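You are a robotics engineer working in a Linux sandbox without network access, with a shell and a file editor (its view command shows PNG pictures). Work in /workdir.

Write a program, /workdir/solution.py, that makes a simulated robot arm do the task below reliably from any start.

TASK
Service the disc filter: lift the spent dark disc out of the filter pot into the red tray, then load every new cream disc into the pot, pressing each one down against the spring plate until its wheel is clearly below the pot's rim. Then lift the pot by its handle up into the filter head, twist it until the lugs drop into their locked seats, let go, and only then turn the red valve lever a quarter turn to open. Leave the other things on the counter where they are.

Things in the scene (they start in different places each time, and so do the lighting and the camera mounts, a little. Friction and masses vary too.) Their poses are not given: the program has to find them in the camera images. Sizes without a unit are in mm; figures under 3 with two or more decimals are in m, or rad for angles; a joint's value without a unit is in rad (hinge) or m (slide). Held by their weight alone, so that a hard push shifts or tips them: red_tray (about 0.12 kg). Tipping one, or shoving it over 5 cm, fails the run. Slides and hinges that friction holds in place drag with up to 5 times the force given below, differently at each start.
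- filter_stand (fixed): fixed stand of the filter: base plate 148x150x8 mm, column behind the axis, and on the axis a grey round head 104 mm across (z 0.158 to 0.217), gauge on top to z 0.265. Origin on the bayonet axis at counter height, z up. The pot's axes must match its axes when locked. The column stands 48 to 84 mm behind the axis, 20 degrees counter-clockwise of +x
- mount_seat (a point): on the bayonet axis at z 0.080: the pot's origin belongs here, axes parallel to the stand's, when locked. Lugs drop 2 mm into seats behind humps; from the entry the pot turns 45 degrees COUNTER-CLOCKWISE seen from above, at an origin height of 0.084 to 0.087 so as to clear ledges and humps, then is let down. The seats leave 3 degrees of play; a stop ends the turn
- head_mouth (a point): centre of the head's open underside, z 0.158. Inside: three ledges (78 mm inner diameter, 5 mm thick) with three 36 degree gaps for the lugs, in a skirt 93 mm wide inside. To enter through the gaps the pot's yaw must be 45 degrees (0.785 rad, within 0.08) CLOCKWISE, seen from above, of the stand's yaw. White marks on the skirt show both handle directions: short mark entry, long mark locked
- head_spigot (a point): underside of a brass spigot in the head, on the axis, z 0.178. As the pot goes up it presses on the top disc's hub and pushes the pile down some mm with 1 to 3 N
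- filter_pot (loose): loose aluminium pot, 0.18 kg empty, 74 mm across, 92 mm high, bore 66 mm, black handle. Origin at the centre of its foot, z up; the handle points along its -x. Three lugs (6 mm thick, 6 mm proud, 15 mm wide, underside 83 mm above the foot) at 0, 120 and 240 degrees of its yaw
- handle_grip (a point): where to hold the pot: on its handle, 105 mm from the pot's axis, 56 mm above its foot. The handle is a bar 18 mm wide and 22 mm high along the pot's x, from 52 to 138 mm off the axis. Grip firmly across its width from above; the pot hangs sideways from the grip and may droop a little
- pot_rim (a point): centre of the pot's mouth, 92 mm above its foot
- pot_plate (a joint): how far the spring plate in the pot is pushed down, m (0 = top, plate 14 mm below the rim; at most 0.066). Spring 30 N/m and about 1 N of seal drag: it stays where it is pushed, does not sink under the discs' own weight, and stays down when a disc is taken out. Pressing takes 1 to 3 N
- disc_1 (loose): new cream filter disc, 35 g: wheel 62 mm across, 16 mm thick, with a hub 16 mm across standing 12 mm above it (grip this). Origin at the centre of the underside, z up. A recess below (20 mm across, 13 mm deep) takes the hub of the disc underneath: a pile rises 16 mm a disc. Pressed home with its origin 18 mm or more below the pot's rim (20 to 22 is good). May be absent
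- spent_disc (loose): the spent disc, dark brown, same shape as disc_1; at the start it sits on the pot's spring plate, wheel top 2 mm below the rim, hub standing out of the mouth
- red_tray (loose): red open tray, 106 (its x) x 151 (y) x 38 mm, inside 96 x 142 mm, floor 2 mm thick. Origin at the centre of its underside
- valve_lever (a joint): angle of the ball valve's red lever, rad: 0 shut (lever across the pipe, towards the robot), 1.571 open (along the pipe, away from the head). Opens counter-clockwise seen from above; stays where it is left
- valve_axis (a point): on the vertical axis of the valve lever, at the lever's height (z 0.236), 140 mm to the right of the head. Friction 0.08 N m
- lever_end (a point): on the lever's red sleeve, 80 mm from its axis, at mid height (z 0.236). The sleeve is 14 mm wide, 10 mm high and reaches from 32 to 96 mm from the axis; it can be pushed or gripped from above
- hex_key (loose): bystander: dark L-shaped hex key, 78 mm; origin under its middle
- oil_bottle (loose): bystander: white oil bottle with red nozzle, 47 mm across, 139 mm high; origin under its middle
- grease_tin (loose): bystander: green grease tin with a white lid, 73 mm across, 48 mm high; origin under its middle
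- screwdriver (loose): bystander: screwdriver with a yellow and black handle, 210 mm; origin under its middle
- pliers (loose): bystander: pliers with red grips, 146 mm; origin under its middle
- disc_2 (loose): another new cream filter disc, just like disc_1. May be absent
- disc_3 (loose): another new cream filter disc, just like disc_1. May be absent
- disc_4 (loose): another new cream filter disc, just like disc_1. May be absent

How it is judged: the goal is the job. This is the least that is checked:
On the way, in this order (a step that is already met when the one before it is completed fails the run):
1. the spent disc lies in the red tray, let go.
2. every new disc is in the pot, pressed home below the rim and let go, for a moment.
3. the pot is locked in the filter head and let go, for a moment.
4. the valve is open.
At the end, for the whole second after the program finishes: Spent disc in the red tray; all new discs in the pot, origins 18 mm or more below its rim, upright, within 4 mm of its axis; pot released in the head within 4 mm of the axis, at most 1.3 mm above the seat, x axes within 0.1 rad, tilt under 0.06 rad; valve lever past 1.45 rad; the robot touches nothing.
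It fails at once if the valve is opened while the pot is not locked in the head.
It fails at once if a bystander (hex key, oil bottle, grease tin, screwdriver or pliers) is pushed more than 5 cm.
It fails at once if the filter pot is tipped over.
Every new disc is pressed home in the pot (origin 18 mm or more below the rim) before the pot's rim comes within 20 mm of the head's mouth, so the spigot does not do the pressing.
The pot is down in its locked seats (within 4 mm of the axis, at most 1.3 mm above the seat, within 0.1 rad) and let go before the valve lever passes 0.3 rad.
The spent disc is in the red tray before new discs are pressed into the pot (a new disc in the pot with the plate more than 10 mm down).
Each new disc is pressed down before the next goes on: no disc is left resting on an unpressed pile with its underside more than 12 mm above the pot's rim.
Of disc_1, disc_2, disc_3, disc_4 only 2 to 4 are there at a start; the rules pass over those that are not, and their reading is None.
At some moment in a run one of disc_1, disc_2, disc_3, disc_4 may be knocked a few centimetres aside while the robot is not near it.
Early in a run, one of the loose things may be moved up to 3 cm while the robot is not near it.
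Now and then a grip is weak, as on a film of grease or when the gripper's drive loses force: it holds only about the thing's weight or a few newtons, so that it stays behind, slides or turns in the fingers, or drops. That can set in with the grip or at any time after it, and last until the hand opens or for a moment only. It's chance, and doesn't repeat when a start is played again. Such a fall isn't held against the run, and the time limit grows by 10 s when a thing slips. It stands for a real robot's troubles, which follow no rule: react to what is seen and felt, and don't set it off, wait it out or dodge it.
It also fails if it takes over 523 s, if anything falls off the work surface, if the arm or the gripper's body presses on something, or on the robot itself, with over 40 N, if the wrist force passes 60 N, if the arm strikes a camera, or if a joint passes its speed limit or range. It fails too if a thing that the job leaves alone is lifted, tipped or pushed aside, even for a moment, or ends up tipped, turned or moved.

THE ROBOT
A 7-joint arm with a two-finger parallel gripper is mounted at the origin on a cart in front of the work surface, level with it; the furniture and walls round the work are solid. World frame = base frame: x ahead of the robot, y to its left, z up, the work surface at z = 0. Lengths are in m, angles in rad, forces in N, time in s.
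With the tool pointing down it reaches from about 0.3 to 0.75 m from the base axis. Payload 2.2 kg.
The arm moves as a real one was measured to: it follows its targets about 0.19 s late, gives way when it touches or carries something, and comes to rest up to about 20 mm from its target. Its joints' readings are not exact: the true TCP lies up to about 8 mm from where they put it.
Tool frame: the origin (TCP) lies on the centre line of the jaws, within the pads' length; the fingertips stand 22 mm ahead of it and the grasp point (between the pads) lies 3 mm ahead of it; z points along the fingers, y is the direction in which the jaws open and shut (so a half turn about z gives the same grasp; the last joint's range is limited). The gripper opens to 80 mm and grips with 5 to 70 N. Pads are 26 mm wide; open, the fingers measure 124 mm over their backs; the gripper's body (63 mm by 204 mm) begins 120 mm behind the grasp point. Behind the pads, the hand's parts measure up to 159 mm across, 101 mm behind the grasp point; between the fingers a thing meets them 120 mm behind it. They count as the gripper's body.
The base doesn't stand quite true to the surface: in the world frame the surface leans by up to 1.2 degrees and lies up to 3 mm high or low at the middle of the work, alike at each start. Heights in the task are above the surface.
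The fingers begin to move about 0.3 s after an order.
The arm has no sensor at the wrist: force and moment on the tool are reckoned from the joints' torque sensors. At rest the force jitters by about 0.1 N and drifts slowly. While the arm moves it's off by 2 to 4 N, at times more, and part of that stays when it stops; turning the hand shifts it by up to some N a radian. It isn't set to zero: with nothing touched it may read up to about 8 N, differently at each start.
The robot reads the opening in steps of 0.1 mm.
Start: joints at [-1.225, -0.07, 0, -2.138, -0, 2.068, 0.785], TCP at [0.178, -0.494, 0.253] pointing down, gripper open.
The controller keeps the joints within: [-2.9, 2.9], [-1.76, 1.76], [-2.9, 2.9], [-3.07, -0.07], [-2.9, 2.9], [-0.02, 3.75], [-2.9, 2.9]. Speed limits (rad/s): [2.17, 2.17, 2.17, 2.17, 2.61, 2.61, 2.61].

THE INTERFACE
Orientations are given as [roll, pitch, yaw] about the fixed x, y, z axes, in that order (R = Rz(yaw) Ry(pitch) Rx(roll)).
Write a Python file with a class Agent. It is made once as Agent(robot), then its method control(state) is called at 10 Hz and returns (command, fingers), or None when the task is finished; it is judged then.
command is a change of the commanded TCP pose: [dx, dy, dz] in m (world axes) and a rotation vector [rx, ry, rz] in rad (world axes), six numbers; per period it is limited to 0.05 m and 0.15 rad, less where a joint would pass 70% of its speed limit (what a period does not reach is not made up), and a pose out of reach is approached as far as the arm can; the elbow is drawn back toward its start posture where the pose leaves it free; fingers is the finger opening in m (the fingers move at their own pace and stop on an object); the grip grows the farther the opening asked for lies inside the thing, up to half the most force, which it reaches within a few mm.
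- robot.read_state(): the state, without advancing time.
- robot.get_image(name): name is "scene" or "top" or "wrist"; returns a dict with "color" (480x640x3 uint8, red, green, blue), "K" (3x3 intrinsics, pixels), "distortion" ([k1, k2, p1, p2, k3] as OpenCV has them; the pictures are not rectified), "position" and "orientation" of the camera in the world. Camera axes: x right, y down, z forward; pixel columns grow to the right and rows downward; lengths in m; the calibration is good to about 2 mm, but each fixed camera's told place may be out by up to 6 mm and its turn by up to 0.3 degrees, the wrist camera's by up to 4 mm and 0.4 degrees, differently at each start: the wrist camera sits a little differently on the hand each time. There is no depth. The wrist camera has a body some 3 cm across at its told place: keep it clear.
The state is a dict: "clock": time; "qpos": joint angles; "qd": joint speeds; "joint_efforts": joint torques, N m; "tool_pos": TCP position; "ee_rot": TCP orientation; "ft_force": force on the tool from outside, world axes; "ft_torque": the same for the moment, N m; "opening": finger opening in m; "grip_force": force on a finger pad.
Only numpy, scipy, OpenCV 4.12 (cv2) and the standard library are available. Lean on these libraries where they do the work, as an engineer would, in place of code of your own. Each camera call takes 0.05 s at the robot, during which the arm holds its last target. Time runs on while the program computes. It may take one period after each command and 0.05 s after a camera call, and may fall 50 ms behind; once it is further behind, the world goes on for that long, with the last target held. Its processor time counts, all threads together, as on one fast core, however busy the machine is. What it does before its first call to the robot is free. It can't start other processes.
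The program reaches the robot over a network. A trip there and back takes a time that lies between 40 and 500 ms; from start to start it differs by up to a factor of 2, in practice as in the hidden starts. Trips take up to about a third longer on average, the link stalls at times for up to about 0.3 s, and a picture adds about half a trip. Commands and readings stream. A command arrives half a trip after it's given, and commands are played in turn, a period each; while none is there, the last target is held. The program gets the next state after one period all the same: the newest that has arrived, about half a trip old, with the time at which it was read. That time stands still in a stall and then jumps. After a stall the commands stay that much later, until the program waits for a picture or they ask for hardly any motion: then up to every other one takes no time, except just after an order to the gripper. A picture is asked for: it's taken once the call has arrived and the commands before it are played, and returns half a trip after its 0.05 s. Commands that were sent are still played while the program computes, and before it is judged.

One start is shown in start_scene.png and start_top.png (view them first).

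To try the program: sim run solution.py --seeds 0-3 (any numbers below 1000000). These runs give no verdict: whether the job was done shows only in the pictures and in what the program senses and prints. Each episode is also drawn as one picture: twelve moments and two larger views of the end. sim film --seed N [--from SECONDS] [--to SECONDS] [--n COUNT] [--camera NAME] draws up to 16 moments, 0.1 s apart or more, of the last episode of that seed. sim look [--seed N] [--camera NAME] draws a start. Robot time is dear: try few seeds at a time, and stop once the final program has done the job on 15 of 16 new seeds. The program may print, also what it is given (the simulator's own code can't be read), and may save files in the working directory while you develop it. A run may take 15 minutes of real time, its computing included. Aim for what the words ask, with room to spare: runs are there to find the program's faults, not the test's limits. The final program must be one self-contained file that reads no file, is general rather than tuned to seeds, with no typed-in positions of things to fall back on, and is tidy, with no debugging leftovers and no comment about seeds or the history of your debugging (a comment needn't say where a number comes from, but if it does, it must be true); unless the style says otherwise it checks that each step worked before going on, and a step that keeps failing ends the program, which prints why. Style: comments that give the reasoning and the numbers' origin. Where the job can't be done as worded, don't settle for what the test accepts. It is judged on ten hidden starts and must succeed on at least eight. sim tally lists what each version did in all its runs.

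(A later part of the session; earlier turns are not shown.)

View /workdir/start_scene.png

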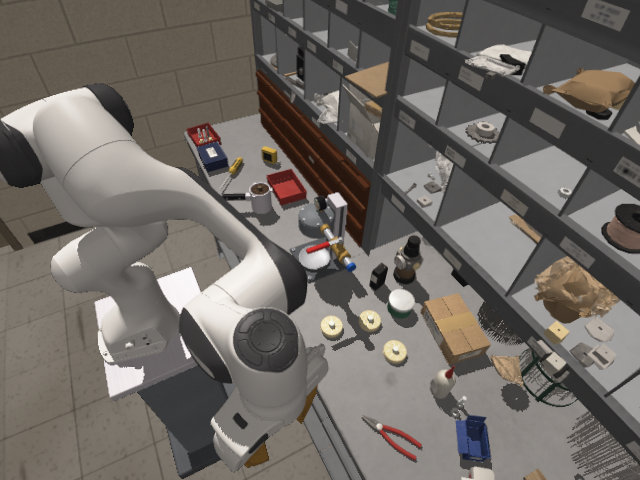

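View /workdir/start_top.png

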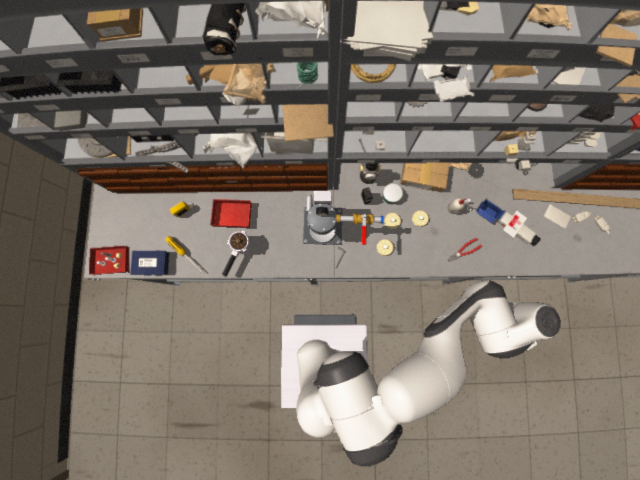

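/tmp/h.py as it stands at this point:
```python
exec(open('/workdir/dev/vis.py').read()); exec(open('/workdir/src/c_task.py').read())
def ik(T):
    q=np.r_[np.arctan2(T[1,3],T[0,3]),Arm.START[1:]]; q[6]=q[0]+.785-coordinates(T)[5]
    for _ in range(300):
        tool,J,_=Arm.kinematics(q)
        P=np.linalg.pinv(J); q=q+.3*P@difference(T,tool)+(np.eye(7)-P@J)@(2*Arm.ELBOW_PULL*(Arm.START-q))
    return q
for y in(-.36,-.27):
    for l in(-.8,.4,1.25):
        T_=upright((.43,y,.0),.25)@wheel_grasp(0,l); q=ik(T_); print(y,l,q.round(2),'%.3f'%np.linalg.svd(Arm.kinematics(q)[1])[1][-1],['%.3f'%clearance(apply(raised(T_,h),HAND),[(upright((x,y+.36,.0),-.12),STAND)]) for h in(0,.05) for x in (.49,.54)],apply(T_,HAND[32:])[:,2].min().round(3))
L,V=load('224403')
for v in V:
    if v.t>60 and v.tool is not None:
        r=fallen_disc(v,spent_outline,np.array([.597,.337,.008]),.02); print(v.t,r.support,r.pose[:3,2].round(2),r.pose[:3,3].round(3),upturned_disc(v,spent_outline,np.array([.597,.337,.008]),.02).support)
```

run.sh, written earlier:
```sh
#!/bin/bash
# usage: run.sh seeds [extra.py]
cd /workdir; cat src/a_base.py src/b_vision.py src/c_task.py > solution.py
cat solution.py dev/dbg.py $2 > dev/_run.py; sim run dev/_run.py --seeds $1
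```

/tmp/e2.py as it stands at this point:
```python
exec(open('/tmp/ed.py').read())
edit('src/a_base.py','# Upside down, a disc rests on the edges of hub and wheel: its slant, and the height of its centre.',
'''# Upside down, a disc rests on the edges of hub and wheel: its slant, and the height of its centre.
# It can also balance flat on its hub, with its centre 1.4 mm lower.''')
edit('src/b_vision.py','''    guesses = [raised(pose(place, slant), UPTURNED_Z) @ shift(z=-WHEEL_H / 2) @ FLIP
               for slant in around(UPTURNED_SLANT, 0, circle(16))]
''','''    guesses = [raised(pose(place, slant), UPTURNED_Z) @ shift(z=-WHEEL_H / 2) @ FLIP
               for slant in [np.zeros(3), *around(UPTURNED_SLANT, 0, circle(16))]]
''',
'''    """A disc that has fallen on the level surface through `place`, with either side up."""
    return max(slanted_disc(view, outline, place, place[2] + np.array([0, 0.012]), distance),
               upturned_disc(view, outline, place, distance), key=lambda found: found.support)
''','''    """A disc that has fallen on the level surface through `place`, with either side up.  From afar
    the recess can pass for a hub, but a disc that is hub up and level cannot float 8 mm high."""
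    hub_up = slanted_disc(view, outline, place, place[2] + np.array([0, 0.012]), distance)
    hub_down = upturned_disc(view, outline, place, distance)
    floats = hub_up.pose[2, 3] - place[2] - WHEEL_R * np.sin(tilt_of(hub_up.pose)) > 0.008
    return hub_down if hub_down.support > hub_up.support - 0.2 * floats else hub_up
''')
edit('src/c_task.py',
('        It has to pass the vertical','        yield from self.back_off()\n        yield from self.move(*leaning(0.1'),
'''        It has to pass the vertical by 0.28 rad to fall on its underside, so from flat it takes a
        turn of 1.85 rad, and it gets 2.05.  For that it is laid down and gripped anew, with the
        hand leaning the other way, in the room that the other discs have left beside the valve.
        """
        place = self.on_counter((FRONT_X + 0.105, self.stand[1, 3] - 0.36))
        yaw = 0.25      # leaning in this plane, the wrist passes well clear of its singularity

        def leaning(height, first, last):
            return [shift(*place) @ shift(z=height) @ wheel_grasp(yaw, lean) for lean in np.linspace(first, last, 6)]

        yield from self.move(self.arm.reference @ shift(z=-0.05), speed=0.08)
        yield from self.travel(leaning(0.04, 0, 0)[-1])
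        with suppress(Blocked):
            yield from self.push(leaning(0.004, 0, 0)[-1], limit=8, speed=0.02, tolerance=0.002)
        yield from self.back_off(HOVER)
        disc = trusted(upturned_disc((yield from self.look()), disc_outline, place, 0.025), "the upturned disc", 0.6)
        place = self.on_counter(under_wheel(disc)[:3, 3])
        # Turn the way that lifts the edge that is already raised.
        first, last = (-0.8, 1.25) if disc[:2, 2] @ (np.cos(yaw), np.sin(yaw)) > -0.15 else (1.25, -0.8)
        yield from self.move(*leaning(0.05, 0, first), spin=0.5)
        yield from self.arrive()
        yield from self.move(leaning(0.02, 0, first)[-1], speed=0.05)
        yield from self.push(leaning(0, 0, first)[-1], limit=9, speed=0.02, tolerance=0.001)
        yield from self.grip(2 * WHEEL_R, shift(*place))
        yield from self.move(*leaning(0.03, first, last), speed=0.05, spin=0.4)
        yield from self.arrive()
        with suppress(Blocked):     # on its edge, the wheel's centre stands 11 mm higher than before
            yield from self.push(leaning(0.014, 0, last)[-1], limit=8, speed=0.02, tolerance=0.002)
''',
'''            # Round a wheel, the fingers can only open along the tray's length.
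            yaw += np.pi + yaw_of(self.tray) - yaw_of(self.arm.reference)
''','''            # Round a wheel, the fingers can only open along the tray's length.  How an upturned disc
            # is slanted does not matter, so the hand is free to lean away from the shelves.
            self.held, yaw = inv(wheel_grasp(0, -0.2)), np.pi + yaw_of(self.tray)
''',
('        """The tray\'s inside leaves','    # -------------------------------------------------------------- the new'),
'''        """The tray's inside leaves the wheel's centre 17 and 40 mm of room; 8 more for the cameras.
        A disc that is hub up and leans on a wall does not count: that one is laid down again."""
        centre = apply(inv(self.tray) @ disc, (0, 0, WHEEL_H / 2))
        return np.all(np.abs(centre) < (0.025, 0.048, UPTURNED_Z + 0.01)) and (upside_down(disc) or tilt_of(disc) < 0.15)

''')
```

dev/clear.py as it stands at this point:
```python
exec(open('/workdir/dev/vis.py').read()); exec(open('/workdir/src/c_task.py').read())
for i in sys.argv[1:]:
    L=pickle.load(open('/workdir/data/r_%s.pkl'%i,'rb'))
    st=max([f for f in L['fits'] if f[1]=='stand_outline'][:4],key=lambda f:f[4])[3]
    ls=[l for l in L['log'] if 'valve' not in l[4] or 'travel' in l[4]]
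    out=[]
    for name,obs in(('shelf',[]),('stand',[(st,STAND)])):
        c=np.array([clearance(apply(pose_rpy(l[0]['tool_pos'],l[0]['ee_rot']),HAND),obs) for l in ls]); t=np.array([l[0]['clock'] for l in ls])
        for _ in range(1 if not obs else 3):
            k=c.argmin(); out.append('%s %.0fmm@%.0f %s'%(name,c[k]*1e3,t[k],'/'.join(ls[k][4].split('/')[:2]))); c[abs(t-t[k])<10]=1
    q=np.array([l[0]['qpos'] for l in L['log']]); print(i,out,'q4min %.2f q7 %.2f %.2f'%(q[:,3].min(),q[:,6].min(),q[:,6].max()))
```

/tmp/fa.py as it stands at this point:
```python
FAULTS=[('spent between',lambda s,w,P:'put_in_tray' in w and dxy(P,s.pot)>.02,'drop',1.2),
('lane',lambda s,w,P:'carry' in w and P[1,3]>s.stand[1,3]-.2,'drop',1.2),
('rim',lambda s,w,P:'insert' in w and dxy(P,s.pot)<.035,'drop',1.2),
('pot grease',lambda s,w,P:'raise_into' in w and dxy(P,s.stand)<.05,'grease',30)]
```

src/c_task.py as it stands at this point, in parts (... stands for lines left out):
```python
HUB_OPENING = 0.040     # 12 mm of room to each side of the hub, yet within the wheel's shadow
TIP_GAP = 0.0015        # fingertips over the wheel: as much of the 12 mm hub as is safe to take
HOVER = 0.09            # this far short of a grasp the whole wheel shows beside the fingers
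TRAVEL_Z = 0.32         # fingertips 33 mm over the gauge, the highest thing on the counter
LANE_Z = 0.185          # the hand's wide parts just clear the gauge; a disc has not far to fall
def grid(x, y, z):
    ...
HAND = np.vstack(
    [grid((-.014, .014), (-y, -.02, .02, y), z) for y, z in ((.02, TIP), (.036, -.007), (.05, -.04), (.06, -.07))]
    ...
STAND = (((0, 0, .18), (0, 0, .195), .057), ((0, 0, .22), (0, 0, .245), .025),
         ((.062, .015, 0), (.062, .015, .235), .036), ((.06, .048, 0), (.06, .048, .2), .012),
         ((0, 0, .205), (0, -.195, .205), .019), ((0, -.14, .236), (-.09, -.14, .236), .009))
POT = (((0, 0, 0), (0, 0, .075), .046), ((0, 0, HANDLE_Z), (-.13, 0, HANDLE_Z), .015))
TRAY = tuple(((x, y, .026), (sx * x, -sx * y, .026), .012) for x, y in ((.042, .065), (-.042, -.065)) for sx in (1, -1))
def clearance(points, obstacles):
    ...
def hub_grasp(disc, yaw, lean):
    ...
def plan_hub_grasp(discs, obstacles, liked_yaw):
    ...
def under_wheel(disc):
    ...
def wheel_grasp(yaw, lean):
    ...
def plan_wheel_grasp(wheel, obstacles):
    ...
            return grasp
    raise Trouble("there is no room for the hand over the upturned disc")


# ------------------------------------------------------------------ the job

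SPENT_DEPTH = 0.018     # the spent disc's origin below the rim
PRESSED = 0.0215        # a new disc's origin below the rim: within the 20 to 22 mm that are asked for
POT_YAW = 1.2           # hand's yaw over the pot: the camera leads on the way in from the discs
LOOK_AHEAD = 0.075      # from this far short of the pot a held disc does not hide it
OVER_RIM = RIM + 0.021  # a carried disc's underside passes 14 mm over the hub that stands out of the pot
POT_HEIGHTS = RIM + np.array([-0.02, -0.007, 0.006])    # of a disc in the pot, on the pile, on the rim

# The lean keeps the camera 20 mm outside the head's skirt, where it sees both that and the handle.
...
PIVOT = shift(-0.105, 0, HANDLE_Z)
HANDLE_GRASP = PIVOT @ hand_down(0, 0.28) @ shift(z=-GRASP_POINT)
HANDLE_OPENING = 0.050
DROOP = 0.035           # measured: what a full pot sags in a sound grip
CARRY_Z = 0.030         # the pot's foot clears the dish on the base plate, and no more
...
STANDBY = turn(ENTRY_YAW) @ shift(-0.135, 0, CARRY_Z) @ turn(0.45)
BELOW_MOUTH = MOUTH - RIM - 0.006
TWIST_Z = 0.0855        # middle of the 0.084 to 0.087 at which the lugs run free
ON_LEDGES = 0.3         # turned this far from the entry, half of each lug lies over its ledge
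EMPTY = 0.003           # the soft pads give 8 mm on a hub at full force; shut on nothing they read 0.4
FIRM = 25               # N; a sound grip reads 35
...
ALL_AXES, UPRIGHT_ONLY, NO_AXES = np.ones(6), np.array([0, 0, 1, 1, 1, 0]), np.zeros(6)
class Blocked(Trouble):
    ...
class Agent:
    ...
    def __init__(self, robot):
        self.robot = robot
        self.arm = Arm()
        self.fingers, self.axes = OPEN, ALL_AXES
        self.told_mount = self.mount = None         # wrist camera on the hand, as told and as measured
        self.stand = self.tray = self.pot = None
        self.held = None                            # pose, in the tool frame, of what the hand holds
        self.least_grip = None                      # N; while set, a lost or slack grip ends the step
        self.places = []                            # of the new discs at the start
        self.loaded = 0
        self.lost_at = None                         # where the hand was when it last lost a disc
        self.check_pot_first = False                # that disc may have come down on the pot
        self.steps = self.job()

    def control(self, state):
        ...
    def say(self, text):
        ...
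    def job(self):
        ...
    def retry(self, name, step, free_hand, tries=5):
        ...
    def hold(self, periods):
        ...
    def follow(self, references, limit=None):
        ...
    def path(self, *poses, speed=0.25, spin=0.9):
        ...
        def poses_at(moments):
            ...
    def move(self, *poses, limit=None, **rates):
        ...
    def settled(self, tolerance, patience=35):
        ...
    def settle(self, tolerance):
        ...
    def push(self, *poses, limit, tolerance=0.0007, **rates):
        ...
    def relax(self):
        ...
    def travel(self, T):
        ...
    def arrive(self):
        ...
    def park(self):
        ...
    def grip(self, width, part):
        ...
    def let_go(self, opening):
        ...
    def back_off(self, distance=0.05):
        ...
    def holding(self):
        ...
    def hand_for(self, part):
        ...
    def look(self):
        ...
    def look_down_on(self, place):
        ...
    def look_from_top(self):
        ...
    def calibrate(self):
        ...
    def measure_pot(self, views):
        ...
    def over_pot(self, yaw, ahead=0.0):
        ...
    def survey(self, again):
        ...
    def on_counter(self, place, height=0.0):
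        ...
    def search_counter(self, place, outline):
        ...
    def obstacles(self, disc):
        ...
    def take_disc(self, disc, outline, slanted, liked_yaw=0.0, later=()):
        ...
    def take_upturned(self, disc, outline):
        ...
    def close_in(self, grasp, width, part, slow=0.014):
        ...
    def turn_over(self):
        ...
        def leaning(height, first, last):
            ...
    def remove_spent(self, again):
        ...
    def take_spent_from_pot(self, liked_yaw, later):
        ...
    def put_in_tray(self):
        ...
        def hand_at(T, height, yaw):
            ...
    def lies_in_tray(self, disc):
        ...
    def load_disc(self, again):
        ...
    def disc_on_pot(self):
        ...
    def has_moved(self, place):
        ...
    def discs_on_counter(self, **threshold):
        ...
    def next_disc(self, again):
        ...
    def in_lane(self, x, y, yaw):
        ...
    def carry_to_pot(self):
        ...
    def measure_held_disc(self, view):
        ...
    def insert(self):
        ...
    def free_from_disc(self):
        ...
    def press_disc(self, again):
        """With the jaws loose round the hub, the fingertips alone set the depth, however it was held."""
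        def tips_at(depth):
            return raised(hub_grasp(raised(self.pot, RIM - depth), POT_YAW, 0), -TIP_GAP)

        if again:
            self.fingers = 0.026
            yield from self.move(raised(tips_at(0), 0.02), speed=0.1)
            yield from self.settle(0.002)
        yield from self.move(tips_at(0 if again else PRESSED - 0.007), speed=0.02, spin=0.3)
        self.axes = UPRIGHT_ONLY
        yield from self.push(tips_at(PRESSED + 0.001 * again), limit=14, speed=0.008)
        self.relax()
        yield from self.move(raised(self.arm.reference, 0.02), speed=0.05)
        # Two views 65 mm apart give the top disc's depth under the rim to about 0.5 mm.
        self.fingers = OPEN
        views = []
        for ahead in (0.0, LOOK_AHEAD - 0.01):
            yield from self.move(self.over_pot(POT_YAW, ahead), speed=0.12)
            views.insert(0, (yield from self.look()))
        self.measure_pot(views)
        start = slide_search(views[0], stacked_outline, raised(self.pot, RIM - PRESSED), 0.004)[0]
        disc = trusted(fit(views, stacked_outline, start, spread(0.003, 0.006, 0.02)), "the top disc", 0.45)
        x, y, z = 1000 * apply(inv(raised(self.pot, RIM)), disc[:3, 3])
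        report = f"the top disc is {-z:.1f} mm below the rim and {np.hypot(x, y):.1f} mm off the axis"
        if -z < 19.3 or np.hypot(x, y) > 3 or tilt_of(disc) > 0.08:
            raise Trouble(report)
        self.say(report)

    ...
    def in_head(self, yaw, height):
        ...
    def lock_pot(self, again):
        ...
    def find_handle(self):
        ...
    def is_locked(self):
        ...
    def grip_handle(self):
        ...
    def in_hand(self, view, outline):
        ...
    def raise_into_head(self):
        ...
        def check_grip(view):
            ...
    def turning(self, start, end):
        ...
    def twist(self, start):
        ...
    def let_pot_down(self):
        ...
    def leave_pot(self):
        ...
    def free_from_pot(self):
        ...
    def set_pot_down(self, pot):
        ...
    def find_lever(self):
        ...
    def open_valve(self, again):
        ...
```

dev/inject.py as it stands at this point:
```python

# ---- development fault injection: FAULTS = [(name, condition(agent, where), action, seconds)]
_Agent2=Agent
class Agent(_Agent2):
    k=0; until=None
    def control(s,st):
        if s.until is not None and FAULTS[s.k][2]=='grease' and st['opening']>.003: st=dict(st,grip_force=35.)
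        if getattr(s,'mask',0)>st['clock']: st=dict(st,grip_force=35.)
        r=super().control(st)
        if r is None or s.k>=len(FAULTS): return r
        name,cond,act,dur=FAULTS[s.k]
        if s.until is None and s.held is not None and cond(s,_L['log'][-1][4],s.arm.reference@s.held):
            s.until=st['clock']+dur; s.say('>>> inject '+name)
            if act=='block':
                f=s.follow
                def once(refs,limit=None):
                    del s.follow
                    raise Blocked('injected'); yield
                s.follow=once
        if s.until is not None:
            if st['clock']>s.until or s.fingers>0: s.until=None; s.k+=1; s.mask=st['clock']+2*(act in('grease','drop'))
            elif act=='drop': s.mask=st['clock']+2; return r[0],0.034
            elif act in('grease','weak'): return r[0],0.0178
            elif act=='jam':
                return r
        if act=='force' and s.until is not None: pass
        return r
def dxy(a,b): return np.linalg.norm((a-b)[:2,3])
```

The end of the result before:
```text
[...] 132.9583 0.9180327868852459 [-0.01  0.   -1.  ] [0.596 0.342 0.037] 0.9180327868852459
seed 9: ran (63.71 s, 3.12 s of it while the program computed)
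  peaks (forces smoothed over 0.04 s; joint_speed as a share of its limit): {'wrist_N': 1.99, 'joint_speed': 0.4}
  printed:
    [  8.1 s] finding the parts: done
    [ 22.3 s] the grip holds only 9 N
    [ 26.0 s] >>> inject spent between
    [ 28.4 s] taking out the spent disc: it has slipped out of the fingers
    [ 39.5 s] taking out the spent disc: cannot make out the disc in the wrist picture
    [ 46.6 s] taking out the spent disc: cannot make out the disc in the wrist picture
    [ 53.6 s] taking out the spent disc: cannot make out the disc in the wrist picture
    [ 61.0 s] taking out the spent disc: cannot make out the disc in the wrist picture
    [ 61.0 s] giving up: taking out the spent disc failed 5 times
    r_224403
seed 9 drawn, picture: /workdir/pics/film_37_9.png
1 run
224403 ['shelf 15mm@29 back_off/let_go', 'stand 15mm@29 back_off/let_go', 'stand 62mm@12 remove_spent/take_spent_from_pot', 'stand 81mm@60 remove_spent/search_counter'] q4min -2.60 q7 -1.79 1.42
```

```bash
cd /workdir && python3 dev/show.py 224403 list 38 41 | cut -c1-120; python3 dev/show.py 224403 views 30 45
```

View /tmp/a.png

```text
 39.5 spent_outline    [526.2 317.1   7.5] [0.107 0.49  0.041] d [-0.9  1.4  1. ] 0.29 122
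 39.5 spent_outline    [529.7 312.9  19.8] [-0.335  0.166 -0.014] d [1.6 0.6 1.3] 0.26 122
 39.5 spent_outline    [526.6 313.1  12.1] [-0.129  0.496 -0.043] d [-0.5 -0.7  5.6] 0.26 122
 39.5 spent_outline    [528.9 312.4   9.8] [-0.344  0.2   -0.026] d [0.9 0.5 3.4] 0.28 122
 39.5 spent_outline    [532.7 319.3  36. ] [ 2.71   0.183 -0.043] d [-0.4  0.9  1. ] 0.33 122
 39.5 spent_outline    [534.5 314.1  35.6] [-2.949  0.446  0.045] d [-0.6 -0.4  0.6] 0.43 122
 39.5 spent_outline    [533.7 318.2  35.3] [ 2.791  0.325 -0.057] d [ 0.3 -0.4  0.4] 0.38 122
 39.5 spent_outline    [532.  310.4  33.9] [-2.709  0.157  0.031] d [-0.2 -1.2 -1. ] 0.31 122
```

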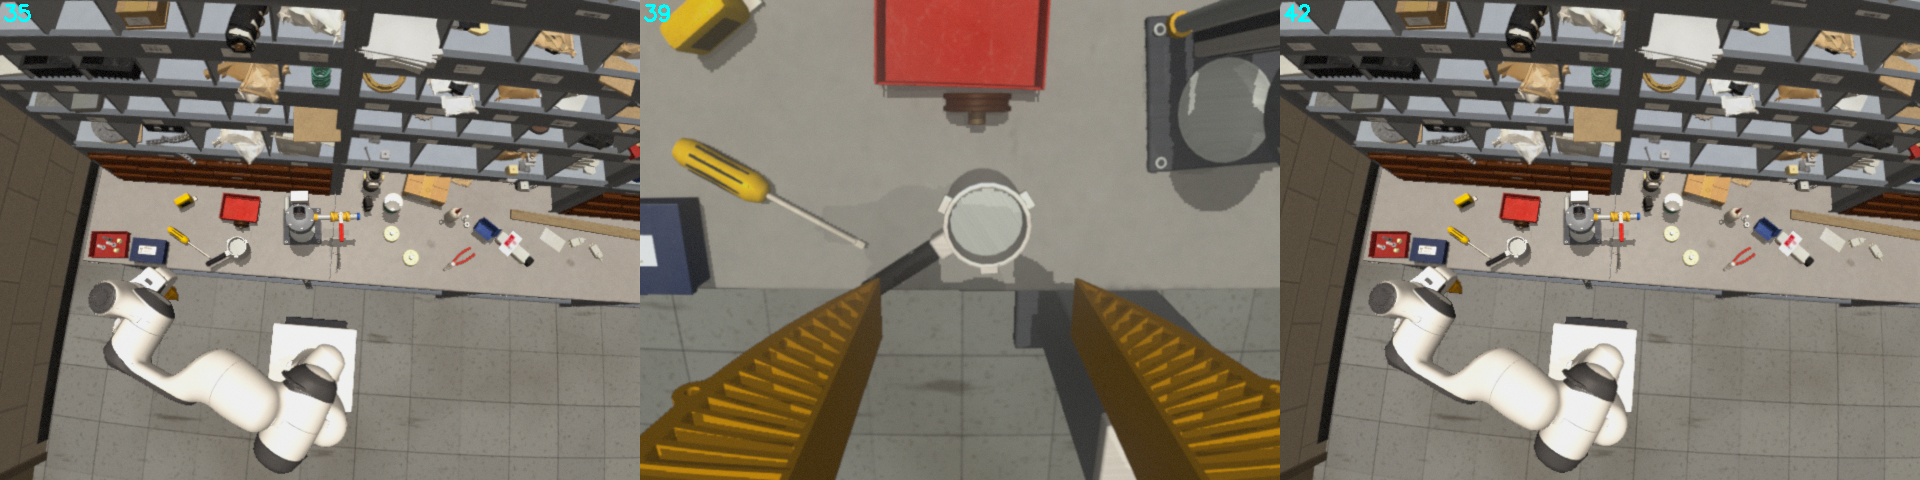

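```bash
cd /workdir && cat > /tmp/e2.py <<'E'
exec(open('/tmp/ed.py').read())
edit('src/c_task.py','and it gets 2.05.','and it gets 2.0.','FRONT_X + 0.105','FRONT_X + 0.075',
('        # Turn the way that lifts','        yield from self.move(*leaning(0.05'),
'''        # Turn the way that lifts the edge that is already raised; if none is, away from the counter's
        # edge.  At -0.7 the wrist is 30 mm off the shelves; at 1.3 the hand is low, beyond that edge.
        first, last = (-0.7, 1.3) if disc[:2, 2] @ (np.cos(yaw), np.sin(yaw)) > 0.15 else (1.3, -0.7)
''')
E
python3 /tmp/e2.py
cat > /tmp/h.py <<'E'
exec(open('/workdir/dev/vis.py').read()); exec(open('/workdir/src/c_task.py').read())
for l in(-.7,1.3):
    T_=upright((.40,-.36,.0),.25)@wheel_grasp(0,l); P=apply(T_,HAND); print(['%.3f'%clearance(apply(raised(T_,h),HAND),[(upright((x,0,.0),-.12),STAND)]) for h in(0,.05) for x in (.49,.54)],P[32:][P[32:,2].argmin()].round(3), P[32:][P[32:,0]>.325][:,2].min(initial=1))
E
python3 /tmp/h.py
cat > /tmp/fa.py <<'E'
FAULTS=[
('lane',lambda s,w,P:'carry' in w and P[1,3]>s.stand[1,3]-.2,'drop',1.2),
('rim',lambda s,w,P:'insert' in w and dxy(P,s.pot)<.035,'drop',1.2),
('pot grease',lambda s,w,P:'raise_into' in w and dxy(P,s.stand)<.05,'grease',30)]
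E
cat dev/inject.py /tmp/fa.py > /tmp/xa.py; dev/run.sh 9 /tmp/xa.py 2>&1; python3 dev/clear.py 224403
```

```text
['0.025', '0.027', '0.025', '0.011'] [ 0.567 -0.297  0.083] 0.08349176134213802
['0.212', '0.231', '0.179', '0.199'] [ 0.246 -0.294  0.025] 1.0
seed 9: ran (280.17 s, 6.14 s of it while the program computed)
  peaks (forces smoothed over 0.04 s; joint_speed as a share of its limit): {'wrist_N': 3.32, 'joint_speed': 0.59}
  printed:
    [  8.1 s] finding the parts: done
    [ 33.7 s] taking out the spent disc: done
    [ 50.6 s] >>> inject lane
    [ 52.9 s] loading disc 1 of 2: it has slipped out of the fingers
    [ 91.6 s] >>> inject rim
    [ 94.0 s] loading disc 1 of 2: it has slipped out of the fingers
    [125.1 s] loading disc 1 of 2: done
    [133.5 s] the top disc is 19.6 mm below the rim and 0.1 mm off the axis
    [133.5 s] pressing disc 1 of 2: done
    [163.5 s] loading disc 2 of 2: done
    [172.1 s] the top disc is 19.7 mm below the rim and 0.6 mm off the axis
    [172.1 s] pressing disc 2 of 2: done
    [199.1 s] >>> inject pot grease
    [205.6 s] locking the pot: the pot has turned in the fingers
    [254.5 s] the pot hangs +0.024 rad and -1.1 mm from its seat
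    [254.5 s] locking the pot: done
    [277.8 s] the lever stands at 1.56 rad
    [277.8 s] opening the valve: done
    [277.8 s] the filter is serviced
    r_224403
seed 9 drawn, picture: /workdir/pics/film_38_9.png
1 run
224403 ['shelf 15mm@32 remove_spent/put_in_tray', 'stand 12mm@51 load_disc/carry_to_pot', 'stand 12mm@86 load_disc/carry_to_pot', 'stand 15mm@32 remove_spent/put_in_tray'] q4min -2.85 q7 -1.79 2.89
```

```bash
cd /workdir && cat > /tmp/h.py <<'E'
import pickle,numpy as np
for i in('224403','250173','239493','231461','250343'):
    L=pickle.load(open('data/r_%s.pkl'%i,'rb')); q=np.array([l[0]['qpos'] for l in L['log']]); k=q[:,6].argmax(); print(i,'%.4f'%q[k,6],L['log'][k][0]['clock'],L['log'][k][4], q[k-10:k+60:5,6].round(3),q[k].round(2))
E
python3 /tmp/h.py; python3 dev/show.py 224403 log 160 168 4 | cut -c1-150;  python3 dev/show.py 224403 list 150 173 | cut -c1-120; python3 dev/show.py 224403 views 90 230
```

View /tmp/a.png

```text
224403 2.8851 177.075 lock_pot/find_handle/arrive/settle/follow [2.729 2.882 2.885 2.885 2.885 2.885 2.881 2.873 2.873 2.873 2.873 2.873
 2.873 2.873] [ 1.22  0.22 -0.26 -2.11 -0.27  2.21  2.89]
250173 2.8848 206.2667 lock_pot/find_handle/arrive/settle/follow [2.743 2.881 2.885 2.885 2.885 2.855 2.855 2.855 2.855 2.855 2.855 2.855
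 2.855 2.855] [ 1.28  0.4  -0.34 -1.87 -0.18  2.12  2.88]
239493 2.8655 233.525 lock_pot/raise_into_head/arrive/settle/follow [2.858 2.865 2.865 2.852 2.816 2.789 2.78  2.78  2.78  2.78  2.772 2.715
 2.647 2.633] [ 2.23  0.06 -1.57 -2.51 -0.51  2.4   2.87]
231461 2.8773 173.275 lock_pot/raise_into_head/move/follow [2.877 2.877 2.877 2.877 2.839 2.803 2.769 2.747 2.741 2.741 2.744 2.766
 2.77  2.771] [ 1.53  0.25 -0.9  -2.33 -0.28  2.34  2.88]
250343 2.8591 141.475 lock_pot/raise_into_head/move/follow [2.828 2.85  2.859 2.848 2.844 2.844 2.844 2.844 2.844 2.844 2.838 2.827
 2.826 2.826] [ 0.76  0.14 -0.26 -2.35 -0.42  2.38  2.86]
160.2 [426.2 312.5 129.6] e [ 0.6  0.4 10.1] [0 2 1] b [0.8 1.3 0.4] F [-5.6  1.6 -0.6] 11.5 9 load_disc/insert/push/follow
160.6 [426.2 312.5 124.4] e [ 0.6  0.4 10. ] [0 2 1] b [0.8 1.3 0.3] F [-5.7  1.2  0.4] 11.6 9 load_disc/insert/push/follow
161.0 [426.2 312.5 122.7] e [0.7 0.5 7.7] [1 1 1] b [0.8 1.3 0.6] F [-6.6  1.1 -0.1] 11.6 9 load_disc/insert/push/follow
161.4 [426.2 312.5 122.7] e [0.6 0.6 2.9] [1 1 1] b [0.8 1.3 0.7] F [-5.3  0.5 -0.7] 11.6 9 load_disc/insert/push/follow
161.7 [426.2 312.5 122.7] e [0.6 0.6 2.1] [1 1 1] b [ 0.8  1.3 -0.1] F [-4.6  0.6 -0.9] 11.6 9 load_disc/insert/push/follow
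162.2 [426.2 312.5 122.7] e [0.6 0.6 2.1] [0 1 1] b [ 0.8  1.3 -0.9] F [-4.7  0.7 -0.8] 11.6 9 load_disc/insert/push/follow
162.6 [426.2 312.5 122.7] e [0.7 0.7 1.4] [1 1 1] b [ 0.8  1.3 -1. ] F [-5.3  0.7 -0.5] 11.7 9 sc/insert/let_go/hold/follow
163.0 [426.2 312.5 122.7] e [0.7 0.9 0.7] [1 1 1] b [ 0.8  1.3 -1.1] F [-5.   0.4 -0.1] 11.8 9 sc/insert/let_go/hold/follow
163.4 [426.2 312.5 122.7] e [0.7 0.8 0.6] [1 1 1] b [ 0.8  1.3 -1.3] F [-4.7  0.5 -0.5] 14.7 1 sc/insert/let_go/hold/follow
163.8 [425.8 311.4 121.7] e [1.2 1.7 0. ] [-10   3   0] b [ 0.8  1.3 -0.8] F [-4.9  0.3 -1. ] 26.0 0 press_disc/move/follow
164.2 [425.6 310.9 120.8] e [1.6 2.3 0.8] [-14   3  -1] b [ 0.8  1.3 -0.5] F [-5.2  0.5 -1. ] 26.0 0 press_disc/push/follow
164.6 [425.6 310.9 118.2] e [1.8 1.9 2.8] [-4  2 -1] b [ 0.8  1.3 -0.3] F [-5.6  1.9 -0.8] 26.0 0 press_disc/push/follow
165.0 [425.6 310.9 115.2] e [1.8 1.7 5.2] [ 0  0 -1] b [ 0.8  1.3 -0.1] F [-6.   0.8 -0.2] 26.0 0 press_disc/push/follow
165.4 [425.6 310.9 114.3] e [1.7 1.7 5.3] [ 0 -1 -1] b [ 0.8  1.3 -0.1] F [-5.2  0.9 -0.1] 26.0 0 press_disc/push/follow
165.8 [425.6 310.9 114.3] e [1.6 1.7 2.7] [ 1 -2  0] b [ 0.8  1.3 -0.1] F [-5.1  0.5 -0.7] 26.0 0 press_disc/push/follow
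166.2 [425.6 310.9 114.3] e [1.6 1.7 2.1] [ 1 -2  0] b [ 0.8  1.3 -1. ] F [-5.4  0.7 -0.7] 26.0 0 press_disc/push/follow
166.6 [425.6 310.9 114.3] e [1.6 1.8 2. ] [ 1 -2  0] b [ 0.8  1.3 -1.7] F [-5.3  0.6 -0.9] 26.0 0 press_disc/push/follow
167.0 [425.6 310.9 114.3] e [1.6 1.8 1.2] [ 1 -2  0] b [ 0.8  1.3 -1.7] F [-5.   0.8 -0.7] 26.0 1 press_disc/push/follow
167.4 [425.6 310.9 114.3] e [1.6 1.7 0.7] [ 1 -2  0] b [ 0.8  1.3 -1.9] F [-5.2  0.7 -0.9] 26.0 1 press_disc/push/follow
167.8 [425.6 310.9 122.3] e [ 1.6  1.7 -7.4] [ 1 -2  0] b [-1.  -1.  -0.2] F [-4.9  0.8 -0.9] 26.0 1 press_disc/move/follow
155.3 wheel_outline    [399.1 239.2 117.4] [-0.    -0.013  1.198] d [-0.1 -0.2 -0.8] 1.00 50
155.3 pot_outline      [425.6 310.9   5.8] [-0.     0.    -0.985] d [ 0.1  0.2 -0.1] 0.92 203
155.3 stacked_outline  [425.6 310.7  77. ] [-0.     0.    -0.985] d [0.1 0.3 0.7] 0.96 104
172.1 pot_outline      [425.9 310.6   5.9] [-0.     0.    -0.986] d [-0.1 -0.1  0.1] 0.84 445
172.1 stacked_outline  [426.4 310.8  78.3] [-0.003 -0.003 -0.986] d [ 0.3 -0.2  1.8] 0.93 189
```

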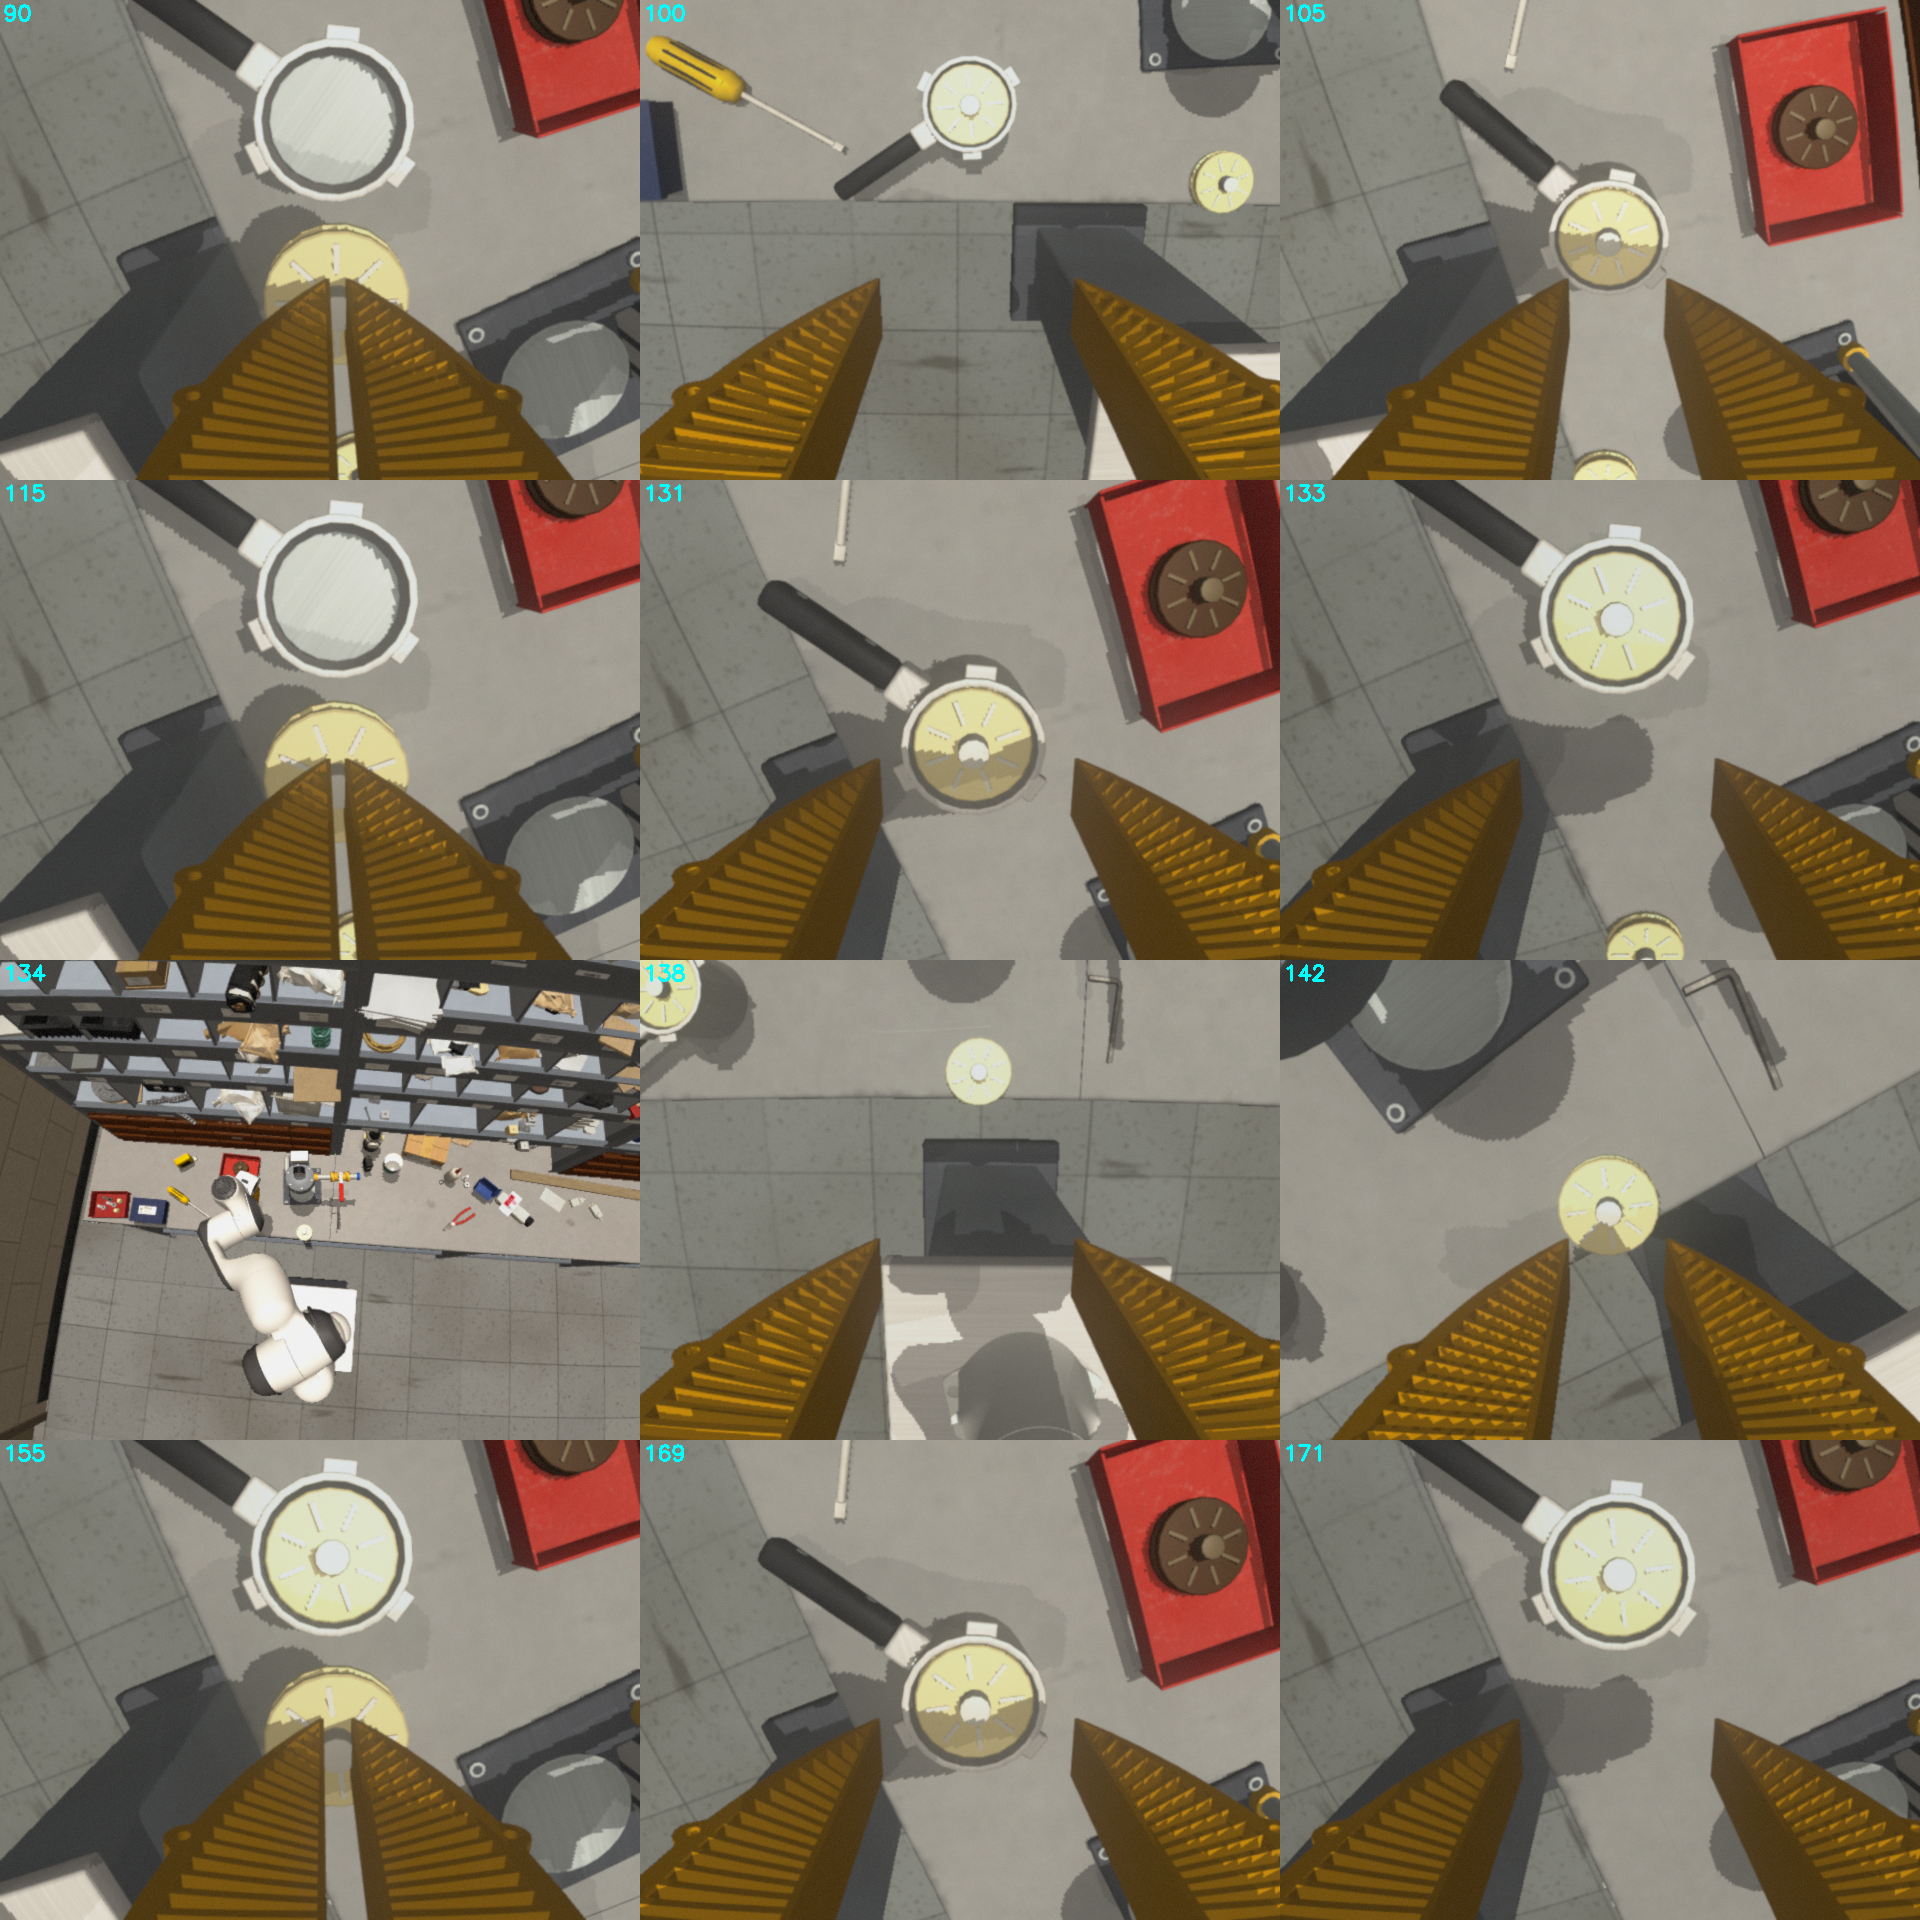

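```bash
cd /workdir && cat > /tmp/e2.py <<'E'
exec(open('/tmp/ed.py').read())
edit('src/c_task.py',
'PRESSED = 0.0215        # a new disc\'s origin below the rim: within the 20 to 22 mm that are asked for',
'PRESSED = 0.021         # a new disc\'s origin below the rim: the middle of the 20 to 22 mm asked for',
'''        self.loaded = 0
''','''        self.loaded = 0
        self.press_depth = PRESSED + 0.001          # a push stops short; each check corrects this
''',
'tips_at(PRESSED + 0.001 * again)','tips_at(self.press_depth)',
'''        if -z < 19.3 or''','''        self.press_depth += np.clip(PRESSED + z / 1000, -0.001, 0.002)
        if -z < 19.5 or''')
edit('dev/inject.py',"        r=super().control(st)","        if s.until is not None and FAULTS[s.k][2]=='jam': st=dict(st,ft_force=st['ft_force']+[0,0,20.])\n        r=super().control(st)")
E
python3 /tmp/e2.py
cat > /tmp/fa.py <<'E'
FAULTS=[
('blocked insert',lambda s,w,P:'insert/push' in w and P[2,3]<.103,'jam',.6),
('rim edge',lambda s,w,P:'insert' in w and dxy(P,s.pot)<.071 and 'move' in w,'drop',1.2),
('twist early',lambda s,w,P:'twist' in w and yaw_of(inv(s.stand)@P)>ENTRY_YAW+.1,'jam',.6),
('twist late',lambda s,w,P:'twist' in w and yaw_of(inv(s.stand)@P)>ENTRY_YAW+.5,'jam',.6),
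('valve',lambda s,w,P:'valve' in w and yaw_of(inv(s.stand)@P)>.6,'jam',.6)]
E
cat dev/inject.py /tmp/fa.py > /tmp/xa.py; dev/run.sh 2 /tmp/xa.py 2>&1; python3 dev/clear.py 236525
```

```text
seed 2: ran (197.24 s, 5.28 s of it while the program computed)
  peaks (forces smoothed over 0.04 s; joint_speed as a share of its limit): {'wrist_N': 2.29, 'joint_speed': 0.42}
  printed:
    [  7.4 s] finding the parts: done
    [ 33.5 s] taking out the spent disc: done
    [ 64.4 s] >>> inject blocked insert
    [ 64.6 s] loading disc 1 of 2: the way is blocked
    [117.5 s] >>> inject rim edge
    [119.9 s] loading disc 1 of 2: it has slipped out of the fingers
    [164.8 s] loading disc 1 of 2: done
    [173.6 s] the top disc is 22.0 mm below the rim and 0.7 mm off the axis
    [173.6 s] pressing disc 1 of 2: done
    [179.1 s] loading disc 2 of 2: no new disc is to be seen on the counter
    [181.3 s] loading disc 2 of 2: no new disc is to be seen on the counter
    [188.5 s] loading disc 2 of 2: cannot make out the disc in the wrist picture
    [191.4 s] loading disc 2 of 2: no new disc is to be seen on the counter
    [193.7 s] loading disc 2 of 2: no new disc is to be seen on the counter
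    [193.7 s] giving up: loading disc 2 of 2 failed 5 times
    r_236525
seed 2 drawn, picture: /workdir/pics/film_39_2.png
1 run
236525 ['shelf 16mm@29 remove_spent/put_in_tray', 'stand 13mm@52 load_disc/carry_to_pot', 'stand 13mm@112 load_disc/carry_to_pot', 'stand 16mm@29 remove_spent/put_in_tray'] q4min -2.73 q7 -2.19 1.88
```

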